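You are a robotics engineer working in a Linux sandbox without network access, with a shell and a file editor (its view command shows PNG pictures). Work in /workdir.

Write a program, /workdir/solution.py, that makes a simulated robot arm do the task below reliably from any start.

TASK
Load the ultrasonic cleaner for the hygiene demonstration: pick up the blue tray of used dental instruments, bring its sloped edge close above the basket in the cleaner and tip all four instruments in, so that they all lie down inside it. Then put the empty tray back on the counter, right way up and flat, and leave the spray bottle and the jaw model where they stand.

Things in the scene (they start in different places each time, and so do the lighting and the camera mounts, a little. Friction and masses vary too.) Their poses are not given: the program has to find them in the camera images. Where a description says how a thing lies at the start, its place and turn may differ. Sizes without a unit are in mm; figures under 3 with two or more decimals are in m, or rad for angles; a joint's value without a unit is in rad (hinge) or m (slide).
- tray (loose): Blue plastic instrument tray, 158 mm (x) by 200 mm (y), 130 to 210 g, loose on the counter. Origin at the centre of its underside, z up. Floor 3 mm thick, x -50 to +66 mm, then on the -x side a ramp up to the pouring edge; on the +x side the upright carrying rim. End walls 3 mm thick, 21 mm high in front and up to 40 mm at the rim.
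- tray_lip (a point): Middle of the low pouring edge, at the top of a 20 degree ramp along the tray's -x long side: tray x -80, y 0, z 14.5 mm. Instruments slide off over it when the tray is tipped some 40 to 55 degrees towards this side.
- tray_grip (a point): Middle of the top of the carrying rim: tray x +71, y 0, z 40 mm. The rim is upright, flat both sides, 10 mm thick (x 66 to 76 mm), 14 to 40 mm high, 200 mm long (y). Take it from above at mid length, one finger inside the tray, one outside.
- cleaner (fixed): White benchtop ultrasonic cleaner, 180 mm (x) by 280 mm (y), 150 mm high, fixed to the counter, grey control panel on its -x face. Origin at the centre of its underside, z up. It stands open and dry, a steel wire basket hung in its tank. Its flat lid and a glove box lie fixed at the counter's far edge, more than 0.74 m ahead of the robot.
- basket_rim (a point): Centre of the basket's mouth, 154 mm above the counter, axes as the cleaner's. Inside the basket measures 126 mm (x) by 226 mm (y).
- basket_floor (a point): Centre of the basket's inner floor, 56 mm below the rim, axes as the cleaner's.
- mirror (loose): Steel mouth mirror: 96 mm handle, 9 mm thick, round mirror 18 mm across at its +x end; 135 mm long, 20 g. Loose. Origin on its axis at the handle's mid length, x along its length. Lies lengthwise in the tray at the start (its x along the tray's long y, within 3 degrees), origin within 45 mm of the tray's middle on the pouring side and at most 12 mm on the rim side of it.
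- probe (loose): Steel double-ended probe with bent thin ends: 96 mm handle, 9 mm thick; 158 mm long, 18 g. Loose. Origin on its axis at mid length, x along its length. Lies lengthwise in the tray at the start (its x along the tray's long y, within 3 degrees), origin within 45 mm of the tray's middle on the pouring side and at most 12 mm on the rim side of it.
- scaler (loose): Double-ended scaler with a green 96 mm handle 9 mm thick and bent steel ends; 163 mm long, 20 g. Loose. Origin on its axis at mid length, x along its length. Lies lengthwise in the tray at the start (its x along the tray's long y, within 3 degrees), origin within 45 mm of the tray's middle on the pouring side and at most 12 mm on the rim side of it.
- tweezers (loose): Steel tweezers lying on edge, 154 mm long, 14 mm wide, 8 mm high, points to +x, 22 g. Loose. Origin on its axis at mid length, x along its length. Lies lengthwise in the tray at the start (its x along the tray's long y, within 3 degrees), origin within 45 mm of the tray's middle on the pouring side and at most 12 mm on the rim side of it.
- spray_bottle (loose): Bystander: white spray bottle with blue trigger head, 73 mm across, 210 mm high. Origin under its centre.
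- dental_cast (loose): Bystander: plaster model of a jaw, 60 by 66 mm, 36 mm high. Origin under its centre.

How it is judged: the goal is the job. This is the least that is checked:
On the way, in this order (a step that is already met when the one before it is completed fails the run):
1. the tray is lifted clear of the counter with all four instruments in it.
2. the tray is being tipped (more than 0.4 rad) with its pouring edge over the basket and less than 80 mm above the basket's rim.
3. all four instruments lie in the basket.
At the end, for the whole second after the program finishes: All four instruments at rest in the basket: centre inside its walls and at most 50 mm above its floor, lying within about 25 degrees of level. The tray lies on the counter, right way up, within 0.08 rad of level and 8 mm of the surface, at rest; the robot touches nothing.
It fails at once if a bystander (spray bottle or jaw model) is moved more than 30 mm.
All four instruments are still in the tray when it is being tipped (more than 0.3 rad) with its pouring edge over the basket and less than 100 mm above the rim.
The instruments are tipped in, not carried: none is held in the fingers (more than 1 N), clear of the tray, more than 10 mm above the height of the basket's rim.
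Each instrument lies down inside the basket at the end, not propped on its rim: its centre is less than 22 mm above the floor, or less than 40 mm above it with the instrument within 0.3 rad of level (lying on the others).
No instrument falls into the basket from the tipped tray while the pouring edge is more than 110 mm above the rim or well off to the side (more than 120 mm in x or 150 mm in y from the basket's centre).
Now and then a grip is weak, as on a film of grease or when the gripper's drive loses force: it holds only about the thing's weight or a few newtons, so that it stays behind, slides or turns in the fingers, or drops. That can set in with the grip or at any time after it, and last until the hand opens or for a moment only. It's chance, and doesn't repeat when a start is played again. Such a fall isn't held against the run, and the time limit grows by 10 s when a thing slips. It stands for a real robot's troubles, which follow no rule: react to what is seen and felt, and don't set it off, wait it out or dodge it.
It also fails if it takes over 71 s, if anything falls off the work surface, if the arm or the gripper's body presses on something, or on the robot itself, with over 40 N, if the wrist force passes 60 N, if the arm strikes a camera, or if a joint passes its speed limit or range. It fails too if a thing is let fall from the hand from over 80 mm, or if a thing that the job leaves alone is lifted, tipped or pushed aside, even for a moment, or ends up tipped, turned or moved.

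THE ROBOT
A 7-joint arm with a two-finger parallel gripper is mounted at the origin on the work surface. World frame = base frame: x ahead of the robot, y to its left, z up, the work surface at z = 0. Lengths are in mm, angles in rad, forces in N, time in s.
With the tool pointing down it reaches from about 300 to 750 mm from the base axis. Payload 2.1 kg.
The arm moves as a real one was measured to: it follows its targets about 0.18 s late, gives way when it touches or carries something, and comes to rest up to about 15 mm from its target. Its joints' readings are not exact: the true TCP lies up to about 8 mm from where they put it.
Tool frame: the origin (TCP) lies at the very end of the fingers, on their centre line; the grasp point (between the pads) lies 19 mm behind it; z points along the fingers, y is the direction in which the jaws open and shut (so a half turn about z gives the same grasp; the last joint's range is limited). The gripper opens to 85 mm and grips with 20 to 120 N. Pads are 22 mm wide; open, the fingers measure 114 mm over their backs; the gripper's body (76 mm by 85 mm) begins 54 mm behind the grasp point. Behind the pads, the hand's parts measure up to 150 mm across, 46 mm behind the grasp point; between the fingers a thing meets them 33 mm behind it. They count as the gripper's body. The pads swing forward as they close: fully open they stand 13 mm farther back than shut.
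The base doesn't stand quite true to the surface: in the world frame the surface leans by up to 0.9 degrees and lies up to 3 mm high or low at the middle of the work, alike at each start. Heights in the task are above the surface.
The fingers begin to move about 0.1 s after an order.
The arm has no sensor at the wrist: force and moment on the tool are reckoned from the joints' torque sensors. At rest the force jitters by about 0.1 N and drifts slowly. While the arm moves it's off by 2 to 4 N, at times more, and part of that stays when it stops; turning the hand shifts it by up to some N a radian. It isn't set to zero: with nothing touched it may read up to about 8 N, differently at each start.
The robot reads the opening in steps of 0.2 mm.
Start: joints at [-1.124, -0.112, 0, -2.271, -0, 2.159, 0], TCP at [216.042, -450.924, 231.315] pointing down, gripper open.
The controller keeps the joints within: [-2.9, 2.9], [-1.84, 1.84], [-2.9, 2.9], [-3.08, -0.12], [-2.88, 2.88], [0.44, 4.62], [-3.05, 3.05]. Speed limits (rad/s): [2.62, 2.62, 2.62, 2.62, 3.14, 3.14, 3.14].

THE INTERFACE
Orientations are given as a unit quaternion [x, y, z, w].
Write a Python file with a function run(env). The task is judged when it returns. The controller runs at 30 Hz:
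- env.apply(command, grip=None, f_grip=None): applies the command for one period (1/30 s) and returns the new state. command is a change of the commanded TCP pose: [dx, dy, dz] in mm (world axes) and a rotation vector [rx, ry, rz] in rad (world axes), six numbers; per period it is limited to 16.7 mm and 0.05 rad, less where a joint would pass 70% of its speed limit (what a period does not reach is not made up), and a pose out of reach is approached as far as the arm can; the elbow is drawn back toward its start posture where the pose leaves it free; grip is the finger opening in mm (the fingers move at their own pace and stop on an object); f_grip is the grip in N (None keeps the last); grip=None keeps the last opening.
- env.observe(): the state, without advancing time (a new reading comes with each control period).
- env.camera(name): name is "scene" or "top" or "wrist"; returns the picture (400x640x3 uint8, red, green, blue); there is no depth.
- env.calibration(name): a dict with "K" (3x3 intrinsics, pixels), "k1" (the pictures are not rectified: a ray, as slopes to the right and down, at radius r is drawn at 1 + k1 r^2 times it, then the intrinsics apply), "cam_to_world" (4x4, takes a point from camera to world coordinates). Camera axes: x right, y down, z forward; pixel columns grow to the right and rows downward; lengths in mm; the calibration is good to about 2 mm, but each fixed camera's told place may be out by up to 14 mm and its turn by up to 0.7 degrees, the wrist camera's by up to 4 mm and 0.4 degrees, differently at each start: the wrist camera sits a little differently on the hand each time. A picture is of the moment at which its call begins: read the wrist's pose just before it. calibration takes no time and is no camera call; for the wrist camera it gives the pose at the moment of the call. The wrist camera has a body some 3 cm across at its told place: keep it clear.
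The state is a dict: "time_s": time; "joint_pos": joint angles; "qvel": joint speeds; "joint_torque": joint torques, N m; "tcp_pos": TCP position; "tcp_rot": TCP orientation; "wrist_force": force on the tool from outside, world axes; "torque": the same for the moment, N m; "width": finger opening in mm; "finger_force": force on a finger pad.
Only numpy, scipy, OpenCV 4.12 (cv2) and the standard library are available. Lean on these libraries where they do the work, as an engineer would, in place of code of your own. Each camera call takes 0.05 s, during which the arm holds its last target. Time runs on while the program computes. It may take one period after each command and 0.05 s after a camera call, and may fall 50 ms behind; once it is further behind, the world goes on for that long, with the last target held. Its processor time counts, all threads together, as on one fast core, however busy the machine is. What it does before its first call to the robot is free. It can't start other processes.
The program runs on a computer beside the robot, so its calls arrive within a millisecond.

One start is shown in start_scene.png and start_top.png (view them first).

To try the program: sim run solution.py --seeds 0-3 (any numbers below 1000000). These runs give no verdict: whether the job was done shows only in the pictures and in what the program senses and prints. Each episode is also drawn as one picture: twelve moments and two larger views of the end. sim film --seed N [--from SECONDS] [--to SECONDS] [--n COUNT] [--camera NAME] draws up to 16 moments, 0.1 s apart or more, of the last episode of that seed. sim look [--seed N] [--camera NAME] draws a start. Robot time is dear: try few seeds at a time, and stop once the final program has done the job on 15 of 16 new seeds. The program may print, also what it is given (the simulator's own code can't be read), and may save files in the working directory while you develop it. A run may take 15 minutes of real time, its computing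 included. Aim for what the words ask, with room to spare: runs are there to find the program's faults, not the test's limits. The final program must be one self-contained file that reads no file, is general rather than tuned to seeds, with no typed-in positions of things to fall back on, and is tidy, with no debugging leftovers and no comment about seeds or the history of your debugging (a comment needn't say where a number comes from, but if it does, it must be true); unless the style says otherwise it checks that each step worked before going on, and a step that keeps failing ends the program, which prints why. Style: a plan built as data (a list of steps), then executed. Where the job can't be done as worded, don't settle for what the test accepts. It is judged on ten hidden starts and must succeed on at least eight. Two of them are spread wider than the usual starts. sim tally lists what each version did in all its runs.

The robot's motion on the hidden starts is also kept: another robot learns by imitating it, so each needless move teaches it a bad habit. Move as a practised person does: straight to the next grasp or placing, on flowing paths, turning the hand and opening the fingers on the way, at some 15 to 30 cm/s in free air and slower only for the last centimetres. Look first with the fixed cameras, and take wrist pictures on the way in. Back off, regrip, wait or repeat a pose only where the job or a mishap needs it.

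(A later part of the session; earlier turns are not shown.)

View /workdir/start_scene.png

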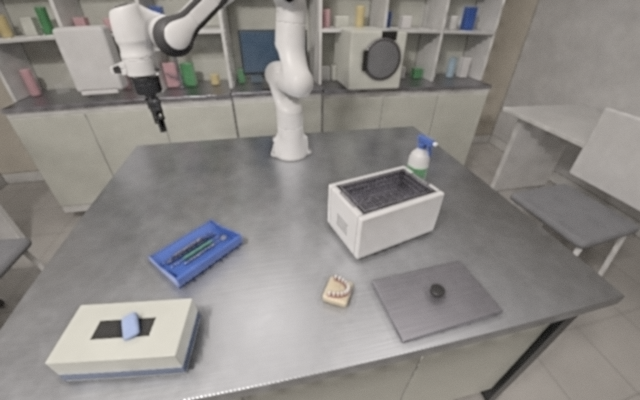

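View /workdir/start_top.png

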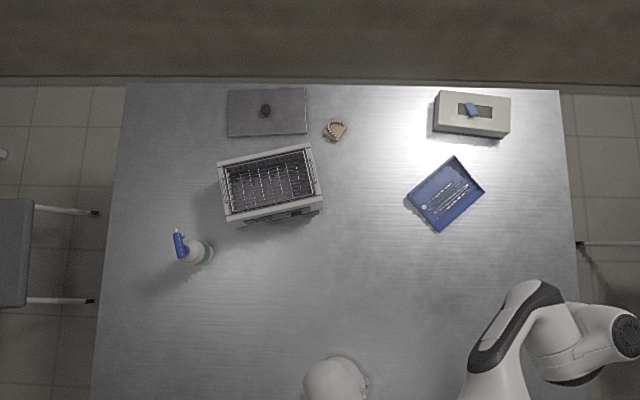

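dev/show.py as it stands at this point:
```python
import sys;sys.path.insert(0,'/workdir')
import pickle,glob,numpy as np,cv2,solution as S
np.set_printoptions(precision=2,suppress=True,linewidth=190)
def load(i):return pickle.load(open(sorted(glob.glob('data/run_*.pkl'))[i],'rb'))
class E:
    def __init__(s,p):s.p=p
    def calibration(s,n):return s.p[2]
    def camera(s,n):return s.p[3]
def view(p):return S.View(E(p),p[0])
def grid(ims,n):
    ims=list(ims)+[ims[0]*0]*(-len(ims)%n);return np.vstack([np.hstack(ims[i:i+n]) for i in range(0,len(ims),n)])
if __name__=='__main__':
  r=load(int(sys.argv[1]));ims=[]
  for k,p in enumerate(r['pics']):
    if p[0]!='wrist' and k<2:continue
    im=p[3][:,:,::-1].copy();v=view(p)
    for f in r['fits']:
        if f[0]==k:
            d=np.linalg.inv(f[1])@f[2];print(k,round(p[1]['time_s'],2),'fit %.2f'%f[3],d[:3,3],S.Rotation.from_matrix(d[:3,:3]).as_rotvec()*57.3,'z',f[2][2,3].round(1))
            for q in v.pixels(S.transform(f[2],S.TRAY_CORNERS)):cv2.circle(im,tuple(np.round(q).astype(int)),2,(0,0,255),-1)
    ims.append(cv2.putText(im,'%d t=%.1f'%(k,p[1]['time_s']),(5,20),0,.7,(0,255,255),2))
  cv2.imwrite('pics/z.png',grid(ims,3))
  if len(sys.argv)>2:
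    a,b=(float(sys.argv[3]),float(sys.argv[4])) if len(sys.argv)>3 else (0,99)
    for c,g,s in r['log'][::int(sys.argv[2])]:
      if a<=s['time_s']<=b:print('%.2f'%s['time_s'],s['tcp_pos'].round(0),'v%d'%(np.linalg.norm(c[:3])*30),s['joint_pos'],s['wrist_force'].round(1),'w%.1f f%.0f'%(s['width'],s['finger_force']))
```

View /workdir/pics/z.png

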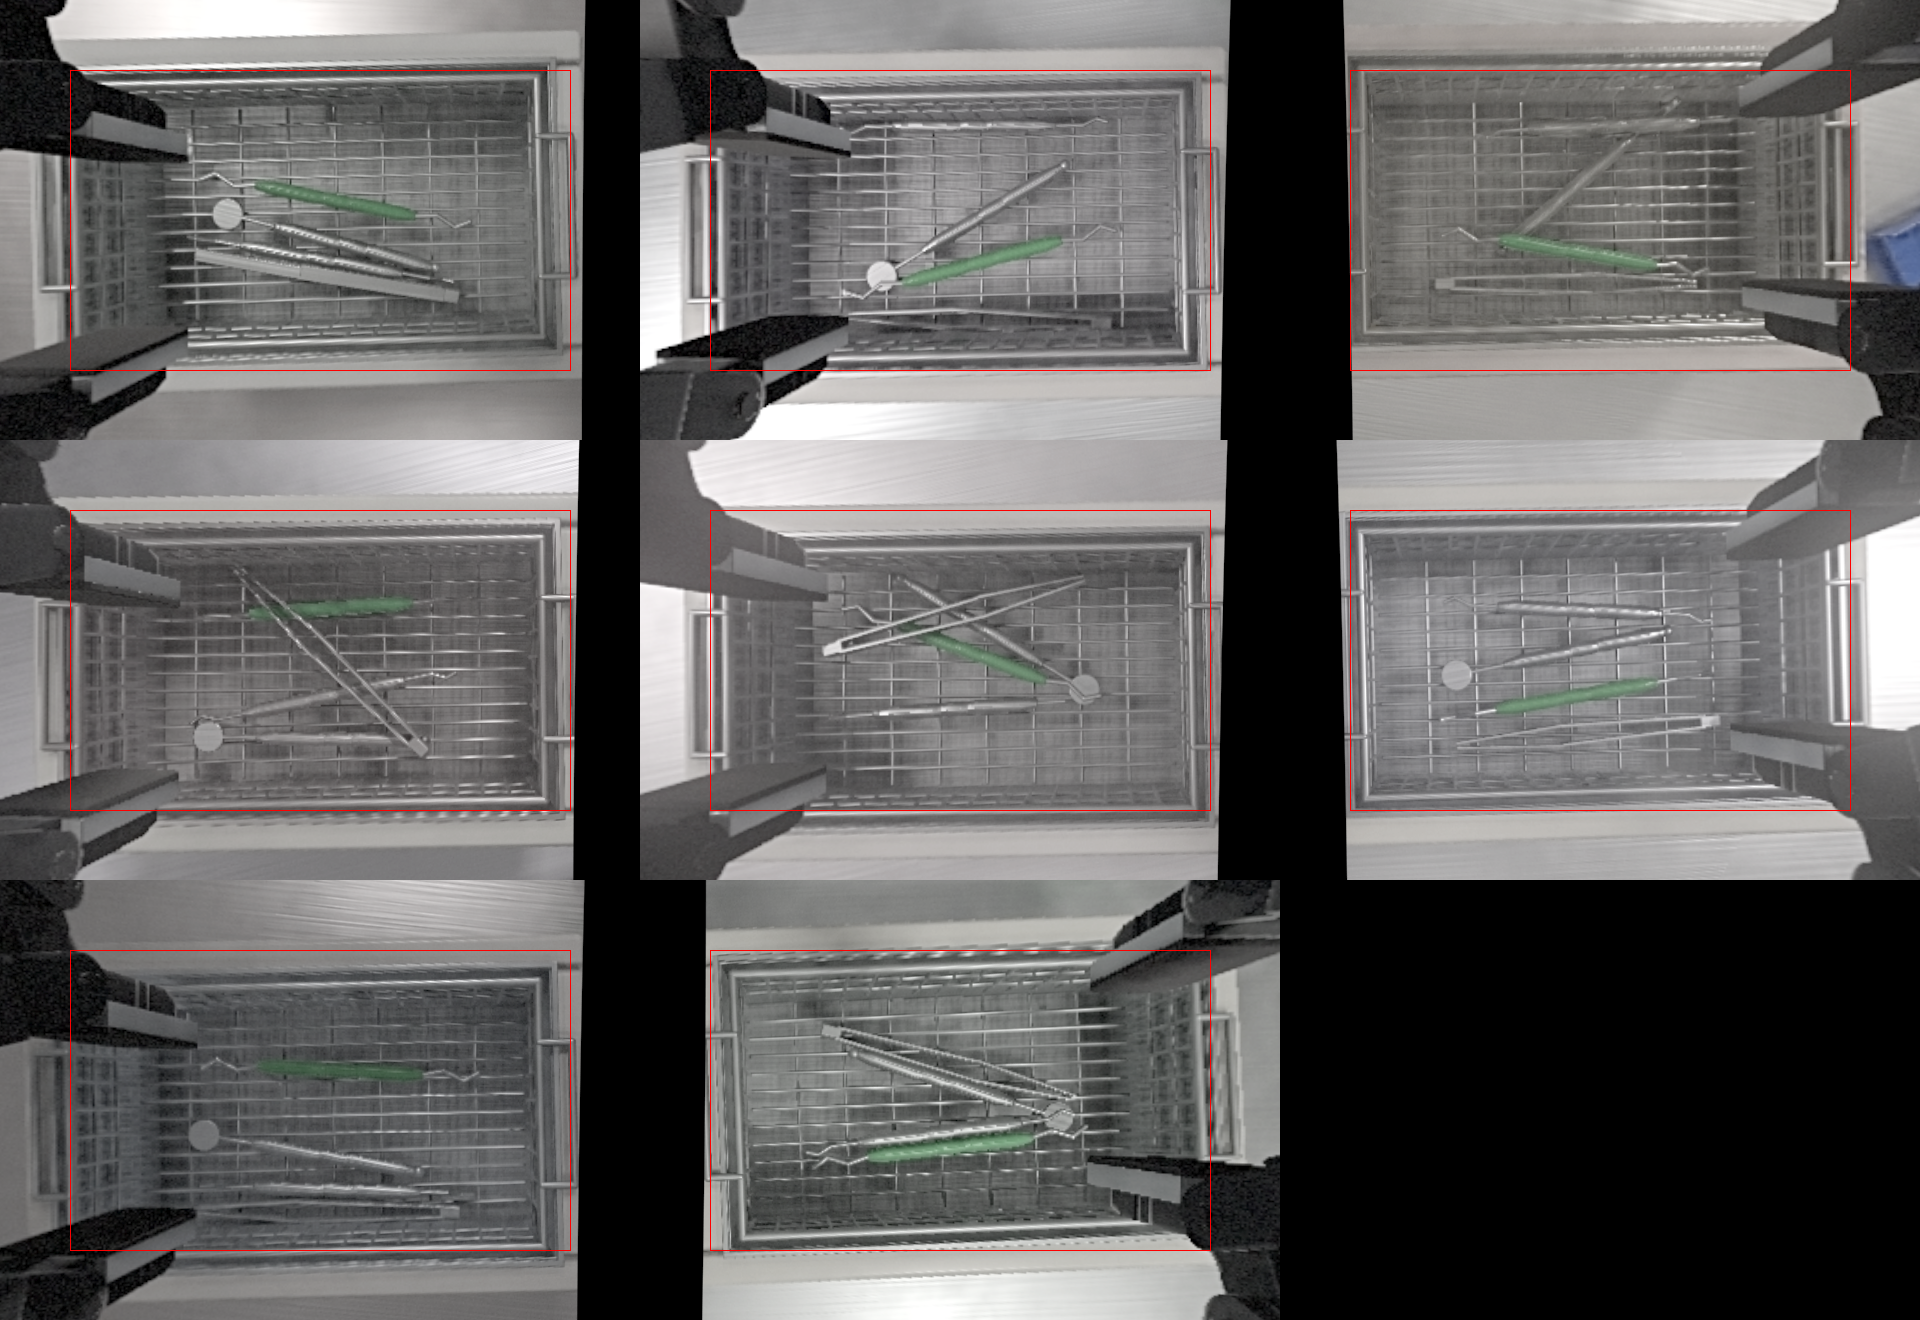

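```bash
cd /workdir; cat > dev/p15.py <<'E'
import sys;sys.path.insert(0,'dev')
from show import *
for i in range(-17,0):
    r=load(i);o=[]
    for f in r['fits']:
        p=r['pics'][f[0]]
        if p[0]=='wrist' and p[1]['width']<12:
            sl=np.linalg.norm(S.transform(f[1],S.TRAY_CORNERS)-S.transform(f[2],S.TRAY_CORNERS),axis=1).max()
            if sl>5 or f[3]<.7:o.append('t%.1f tilt%d fit%.2f slip%.0f'%(p[1]['time_s'],np.degrees(np.arccos(-S.tcp_frame(p[1])[2,2])),f[3],sl))
    print(i,o)
r=load(-5)
print([(round(s['time_s'],1),int(np.degrees(np.arccos(-S.tcp_frame(s)[2,2])))) for _,_,s in r['log'][::6] if 7<s['time_s']<11])
print([(round(s['time_s'],2),round(s['width'],1),round(s['finger_force']),round(s['tcp_pos'][2])) for _,_,s in r['log'][::2] if 3.2<s['time_s']<5.4])
E
python3 dev/p15.py; sim film --seed 100 --from 8.2 --to 9.7 --n 16 --camera wrist
```

```text
-17 ['t3.9 tilt1 fit0.91 slip7', 't8.0 tilt26 fit0.60 slip57']
-16 []
-15 ['t14.2 tilt29 fit0.63 slip8', 't15.9 tilt31 fit0.89 slip5']
-14 ['t5.3 tilt0 fit0.75 slip7', 't10.4 tilt20 fit0.68 slip3', 't16.9 tilt7 fit0.78 slip6']
-13 ['t5.3 tilt1 fit0.77 slip6', 't10.4 tilt25 fit0.32 slip24', 't10.4 tilt25 fit0.31 slip13']
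-12 []
-11 ['t4.9 tilt0 fit0.91 slip6', 't18.7 tilt27 fit0.41 slip23', 't18.7 tilt27 fit0.40 slip3']
-10 ['t3.8 tilt0 fit0.88 slip6', 't7.8 tilt29 fit0.68 slip51', 't8.8 tilt47 fit0.80 slip7', 't9.8 tilt31 fit0.83 slip7', 't10.8 tilt16 fit0.79 slip9']
-9 []
-8 ['t8.7 tilt33 fit0.34 slip48', 't8.7 tilt33 fit0.48 slip22']
-7 ['t7.9 tilt26 fit0.58 slip29', 't8.8 tilt45 fit0.88 slip27']
-6 []
-5 ['t3.4 tilt0 fit0.92 slip6', 't4.5 tilt0 fit0.96 slip7', 't8.5 tilt20 fit0.69 slip51', 't9.9 tilt44 fit0.77 slip5']
-4 ['t8.1 tilt31 fit0.32 slip32', 't8.1 tilt31 fit0.50 slip31']
-3 ['t4.8 tilt0 fit0.73 slip8', 't5.8 tilt0 fit0.89 slip6', 't6.8 tilt0 fit0.90 slip7', 't7.8 tilt5 fit0.86 slip7', 't8.9 tilt26 fit0.61 slip60', 't11.0 tilt28 fit0.84 slip5', 't12.1 tilt23 fit0.71 slip22', 't13.1 tilt15 fit0.70 slip14']
-2 ['t8.2 tilt32 fit0.60 slip7']
-1 ['t5.1 tilt0 fit0.81 slip8', 't10.2 tilt40 fit0.80 slip18', 't10.5 tilt45 fit0.92 slip17', 't12.5 tilt17 fit0.94 slip5', 't13.5 tilt6 fit0.92 slip5', 't14.5 tilt1 fit0.90 slip6']
[(7.1, 2), (7.3, 3), (7.5, 3), (7.8, 4), (8.0, 7), (8.2, 11), (8.4, 16), (8.6, 22), (8.8, 26), (9.0, 30), (9.2, 34), (9.4, 37), (9.7, 40), (9.9, 43), (10.1, 47), (10.3, 49), (10.5, 48), (10.7, 41), (10.9, 33)]
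[(3.26, 33.7, 0, 13), (3.33, 23.7, 0, 13), (3.39, 13.8, 0, 13), (3.51, 8.9, 71, 13), (3.58, 8.9, 71, 13), (3.64, 8.9, 72, 13), (3.71, 9.8, 9, 13), (3.77, 10.0, 6, 13), (3.89, 10.0, 6, 13), (3.96, 10.0, 6, 13), (4.03, 18.3, 0, 13), (4.09, 28.2, 0, 13), (4.16, 38.2, 0, 13), (4.22, 42.0, 0, 13), (4.29, 33.7, 0, 13), (4.36, 23.7, 0, 13), (4.42, 13.8, 0, 13), (4.54, 8.9, 71, 13), (4.61, 8.9, 71, 13), (4.67, 8.9, 71, 13), (4.74, 8.9, 71, 13), (4.81, 8.9, 71, 13), (4.88, 8.9, 71, 13), (4.94, 8.9, 71, 14), (5.01, 8.9, 71, 16), (5.08, 8.9, 71, 20), (5.14, 8.9, 71, 27), (5.21, 8.9, 71, 38), (5.28, 8.9, 71, 52), (5.34, 8.9, 71, 66)]
picture: /workdir/pics/part_1_100.png
```

```bash
cd /workdir; cat > dev/p16.py <<'E'
import sys;sys.path.insert(0,'dev')
from show import *
ims=[]
for i,t in((-17,8.0),(-1,10.2),(-3,12.1),(-3,13.1),(-3,4.8),(-5,8.5)):
    r=load(i);f=min(r['fits'],key=lambda f:abs(r['pics'][f[0]][1]['time_s']-t));v=view(r['pics'][f[0]]);im=cv2.convertScaleAbs(v.image[:,:,::-1],alpha=1.3)
    cv2.polylines(im,[o.astype(np.int32) for o in v.blue_outlines()],True,(0,255,255));ims.append(im)
cv2.imwrite('pics/z.png',grid(ims,3))
E
python3 dev/p16.py
```

View /workdir/pics/z.png

View /workdir/pics/part_1_100.png

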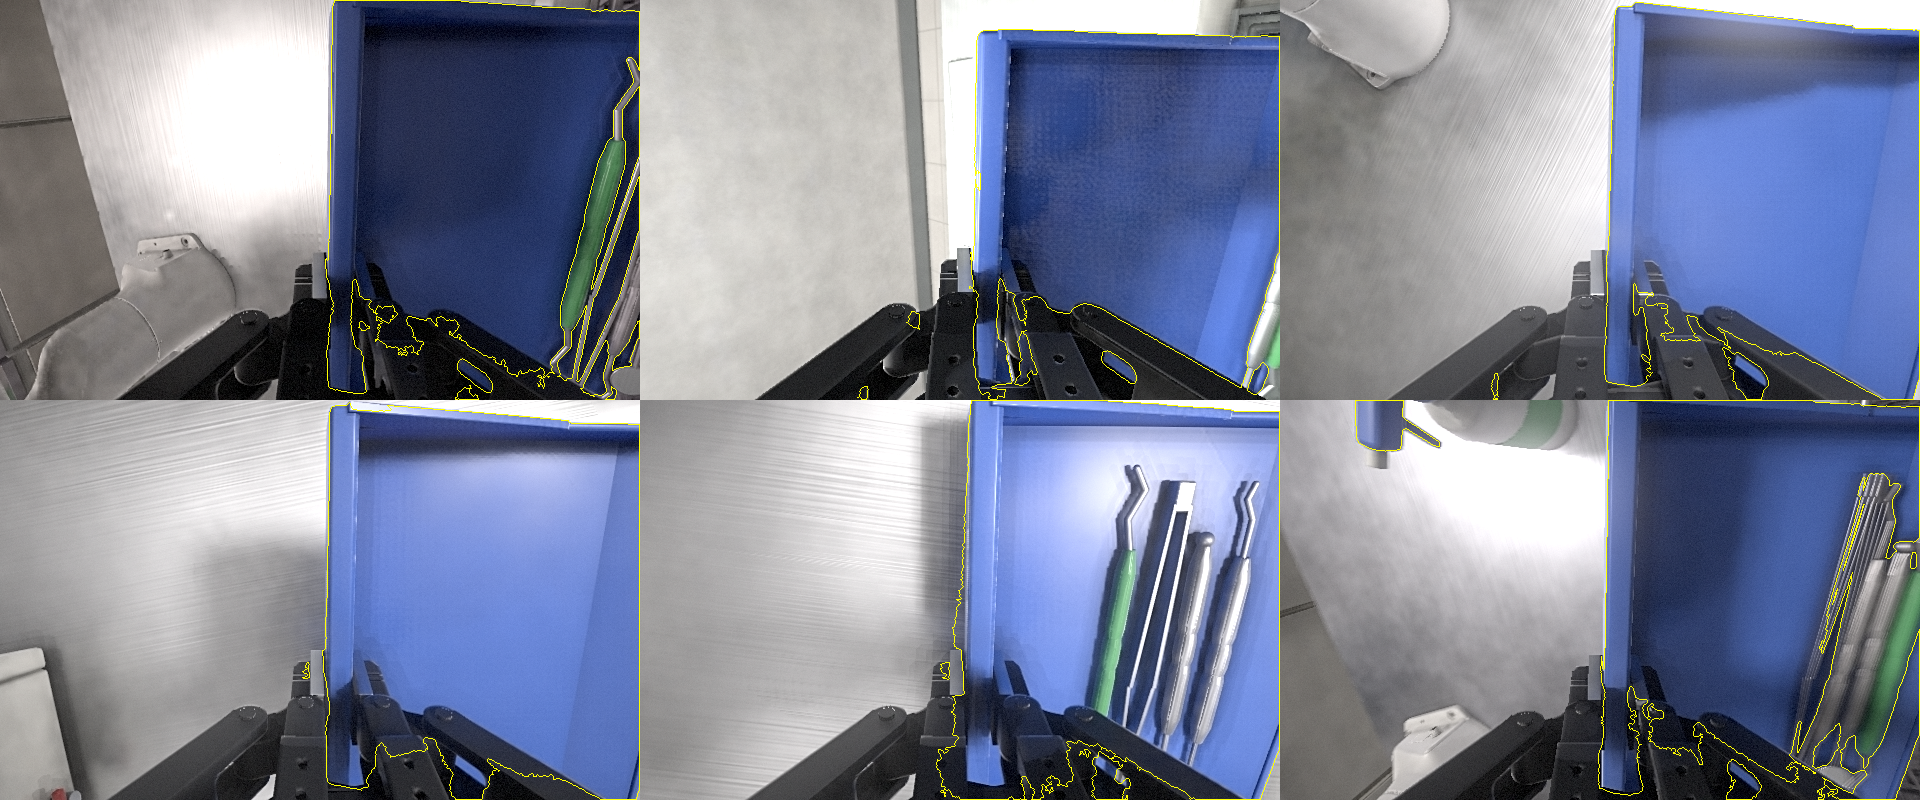

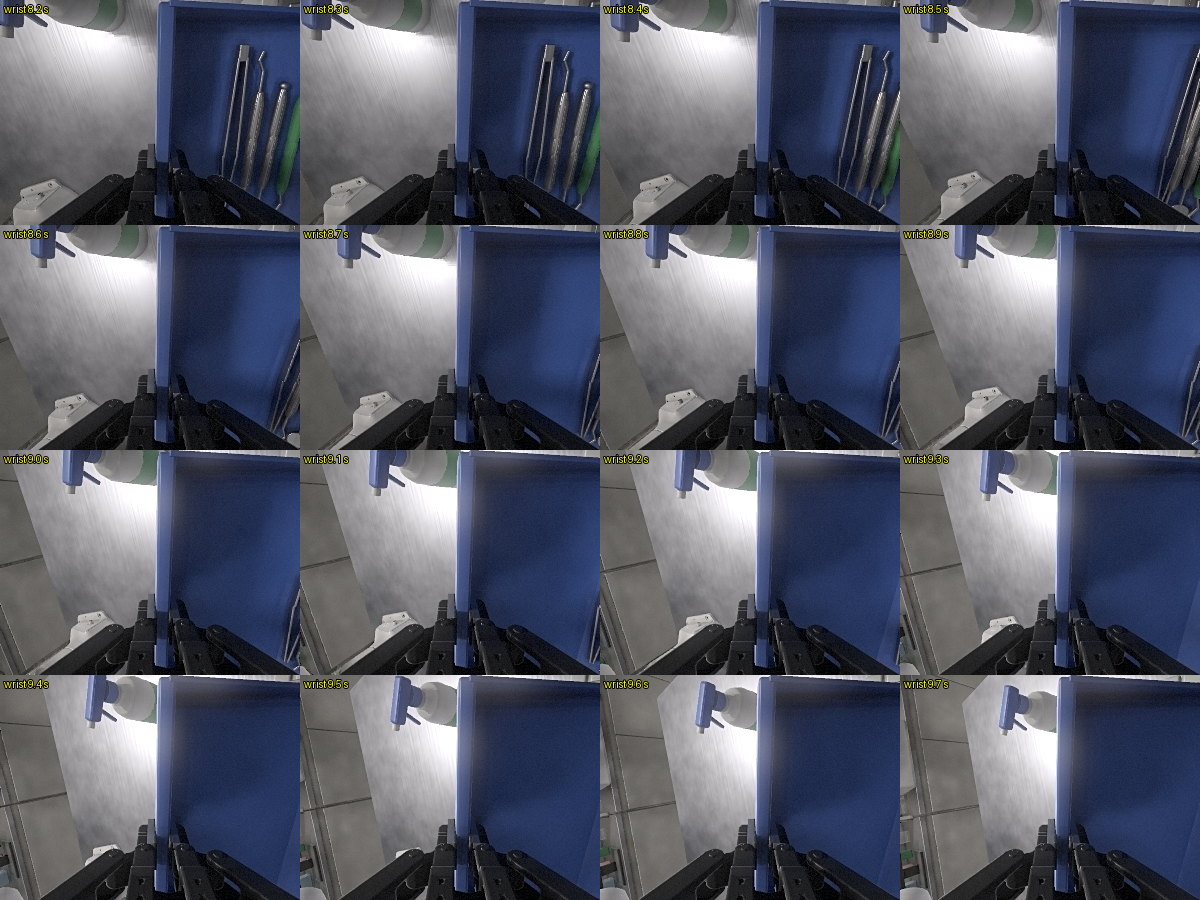

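```bash
cd /workdir; cat > dev/p17.py <<'E'
import sys;sys.path.insert(0,'dev')
from show import *
for i in range(-25,0):
    r=load(i);H=S.nominal_hold(r['job']['grasp'][1 if i<-17 else 0]);ref=None;o=[];E_=[];tmax=0
    for p in r['pics']:
        if p[0]!='wrist':continue
        if p[1]['width']>14:ref=None;continue
        v=view(p);tcp=S.tcp_frame(p[1]);tilt=np.degrees(np.arccos(-tcp[2,2]));tmax=max(tmax,tilt)
        if ref is None:
            T,f=S.fit_tray(v,tcp@H,[2,4,2,.004,.004,.01],S.TRAY_GRIP);ref=np.linalg.inv(tcp)@T;continue
        g=tcp@ref;T0,f0=S.fit_tray(v,g,[.3,.3,.3,.002,.002,.002],S.TRAY_GRIP);T,f=S.fit_tray(v,g,[2,6,6,.1,.03,.015],S.TRAY_GRIP)
        sl=np.linalg.norm(S.transform(g,S.TRAY_CORNERS)-S.transform(T,S.TRAY_CORNERS),axis=1).max()
        if sl>8 or f0<.6:o.append('t%.1f tilt%d %.2f>%.2f s%.0f'%(p[1]['time_s'],tilt,f0,f,sl))
        if tmax>39:E_.append((int(S.tray_load(v,g)[0]),int(S.tray_load(v,T0)[0])))
    print(i,o,E_)
E
python3 dev/p17.py
```

```text
-25 [] [(0, 0), (0, 0)]
-24 [] [(0, 0), (0, 0)]
-23 [] [(0, 0), (0, 0)]
-22 [] [(0, 0), (0, 0)]
-21 [] [(0, 0), (0, 0)]
-20 [] [(0, 0), (0, 0)]
-19 [] [(0, 0), (0, 0)]
-18 [] [(0, 0), (0, 0)]
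-17 ['t8.0 tilt26 0.56>0.64 s59'] [(0, 0), (0, 0), (0, 0), (0, 0), (0, 0)]
-16 [] [(0, 0), (0, 0), (0, 0), (0, 0), (0, 0), (0, 0)]
-15 ['t14.2 tilt29 0.54>0.60 s9'] [(10, 1), (1, 0), (16, 12), (23, 0), (23, 10), (35, 17)]
-14 ['t10.4 tilt20 0.47>0.67 s3', 't16.9 tilt7 0.61>0.79 s8'] [(0, 0), (0, 0), (0, 0), (0, 0), (0, 0), (0, 0), (0, 0)]
-13 ['t10.4 tilt25 0.52>0.29 s28'] [(0, 0), (0, 0), (0, 0), (0, 0), (108, 31), (7, 0), (7, 0)]
-12 ['t4.8 tilt0 0.00>0.90 s75'] [(1, 1), (0, 0), (0, 0), (0, 0), (0, 0)]
-11 ['t18.7 tilt27 0.43>0.40 s24'] [(0, 0), (0, 0), (0, 0), (0, 0), (0, 0)]
-10 ['t7.8 tilt29 0.63>0.68 s52', 't12.0 tilt15 0.00>0.27 s83'] [(0, 0), (0, 0), (0, 0), (0, 0), (36, 36)]
-9 ['t6.1 tilt0 0.39>0.80 s14'] []
-8 ['t8.7 tilt33 0.63>0.43 s51'] [(9, 9), (0, 0), (0, 0), (0, 0)]
-7 ['t7.9 tilt26 0.70>0.59 s30'] [(0, 0), (0, 0), (0, 0), (0, 0)]
-6 [] [(0, 0), (0, 0), (0, 0), (0, 0), (0, 0), (0, 0)]
-5 ['t8.5 tilt20 0.50>0.71 s55'] [(25, 12), (22, 11), (44, 36), (0, 0), (0, 0)]
-4 ['t8.1 tilt31 0.67>0.39 s45'] [(0, 0), (0, 0), (0, 0), (2, 3), (0, 0)]
-3 ['t7.8 tilt5 0.57>0.90 s5', 't8.9 tilt26 0.33>0.61 s61', 't9.9 tilt47 0.55>0.93 s5', 't10.0 tilt48 0.52>0.92 s6', 't11.0 tilt28 0.58>0.90 s5', 't12.1 tilt23 0.15>0.89 s11', 't13.1 tilt15 0.42>0.81 s8'] [(0, 0), (0, 0), (0, 0), (82, 49), (0, 0)]
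-2 ['t8.2 tilt32 0.69>0.30 s50'] [(0, 0), (0, 0), (0, 0), (0, 0), (0, 0)]
-1 ['t10.2 tilt40 0.65>0.81 s18'] [(403, 394), (0, 0), (0, 0), (2, 1), (0, 0), (0, 0)]
```

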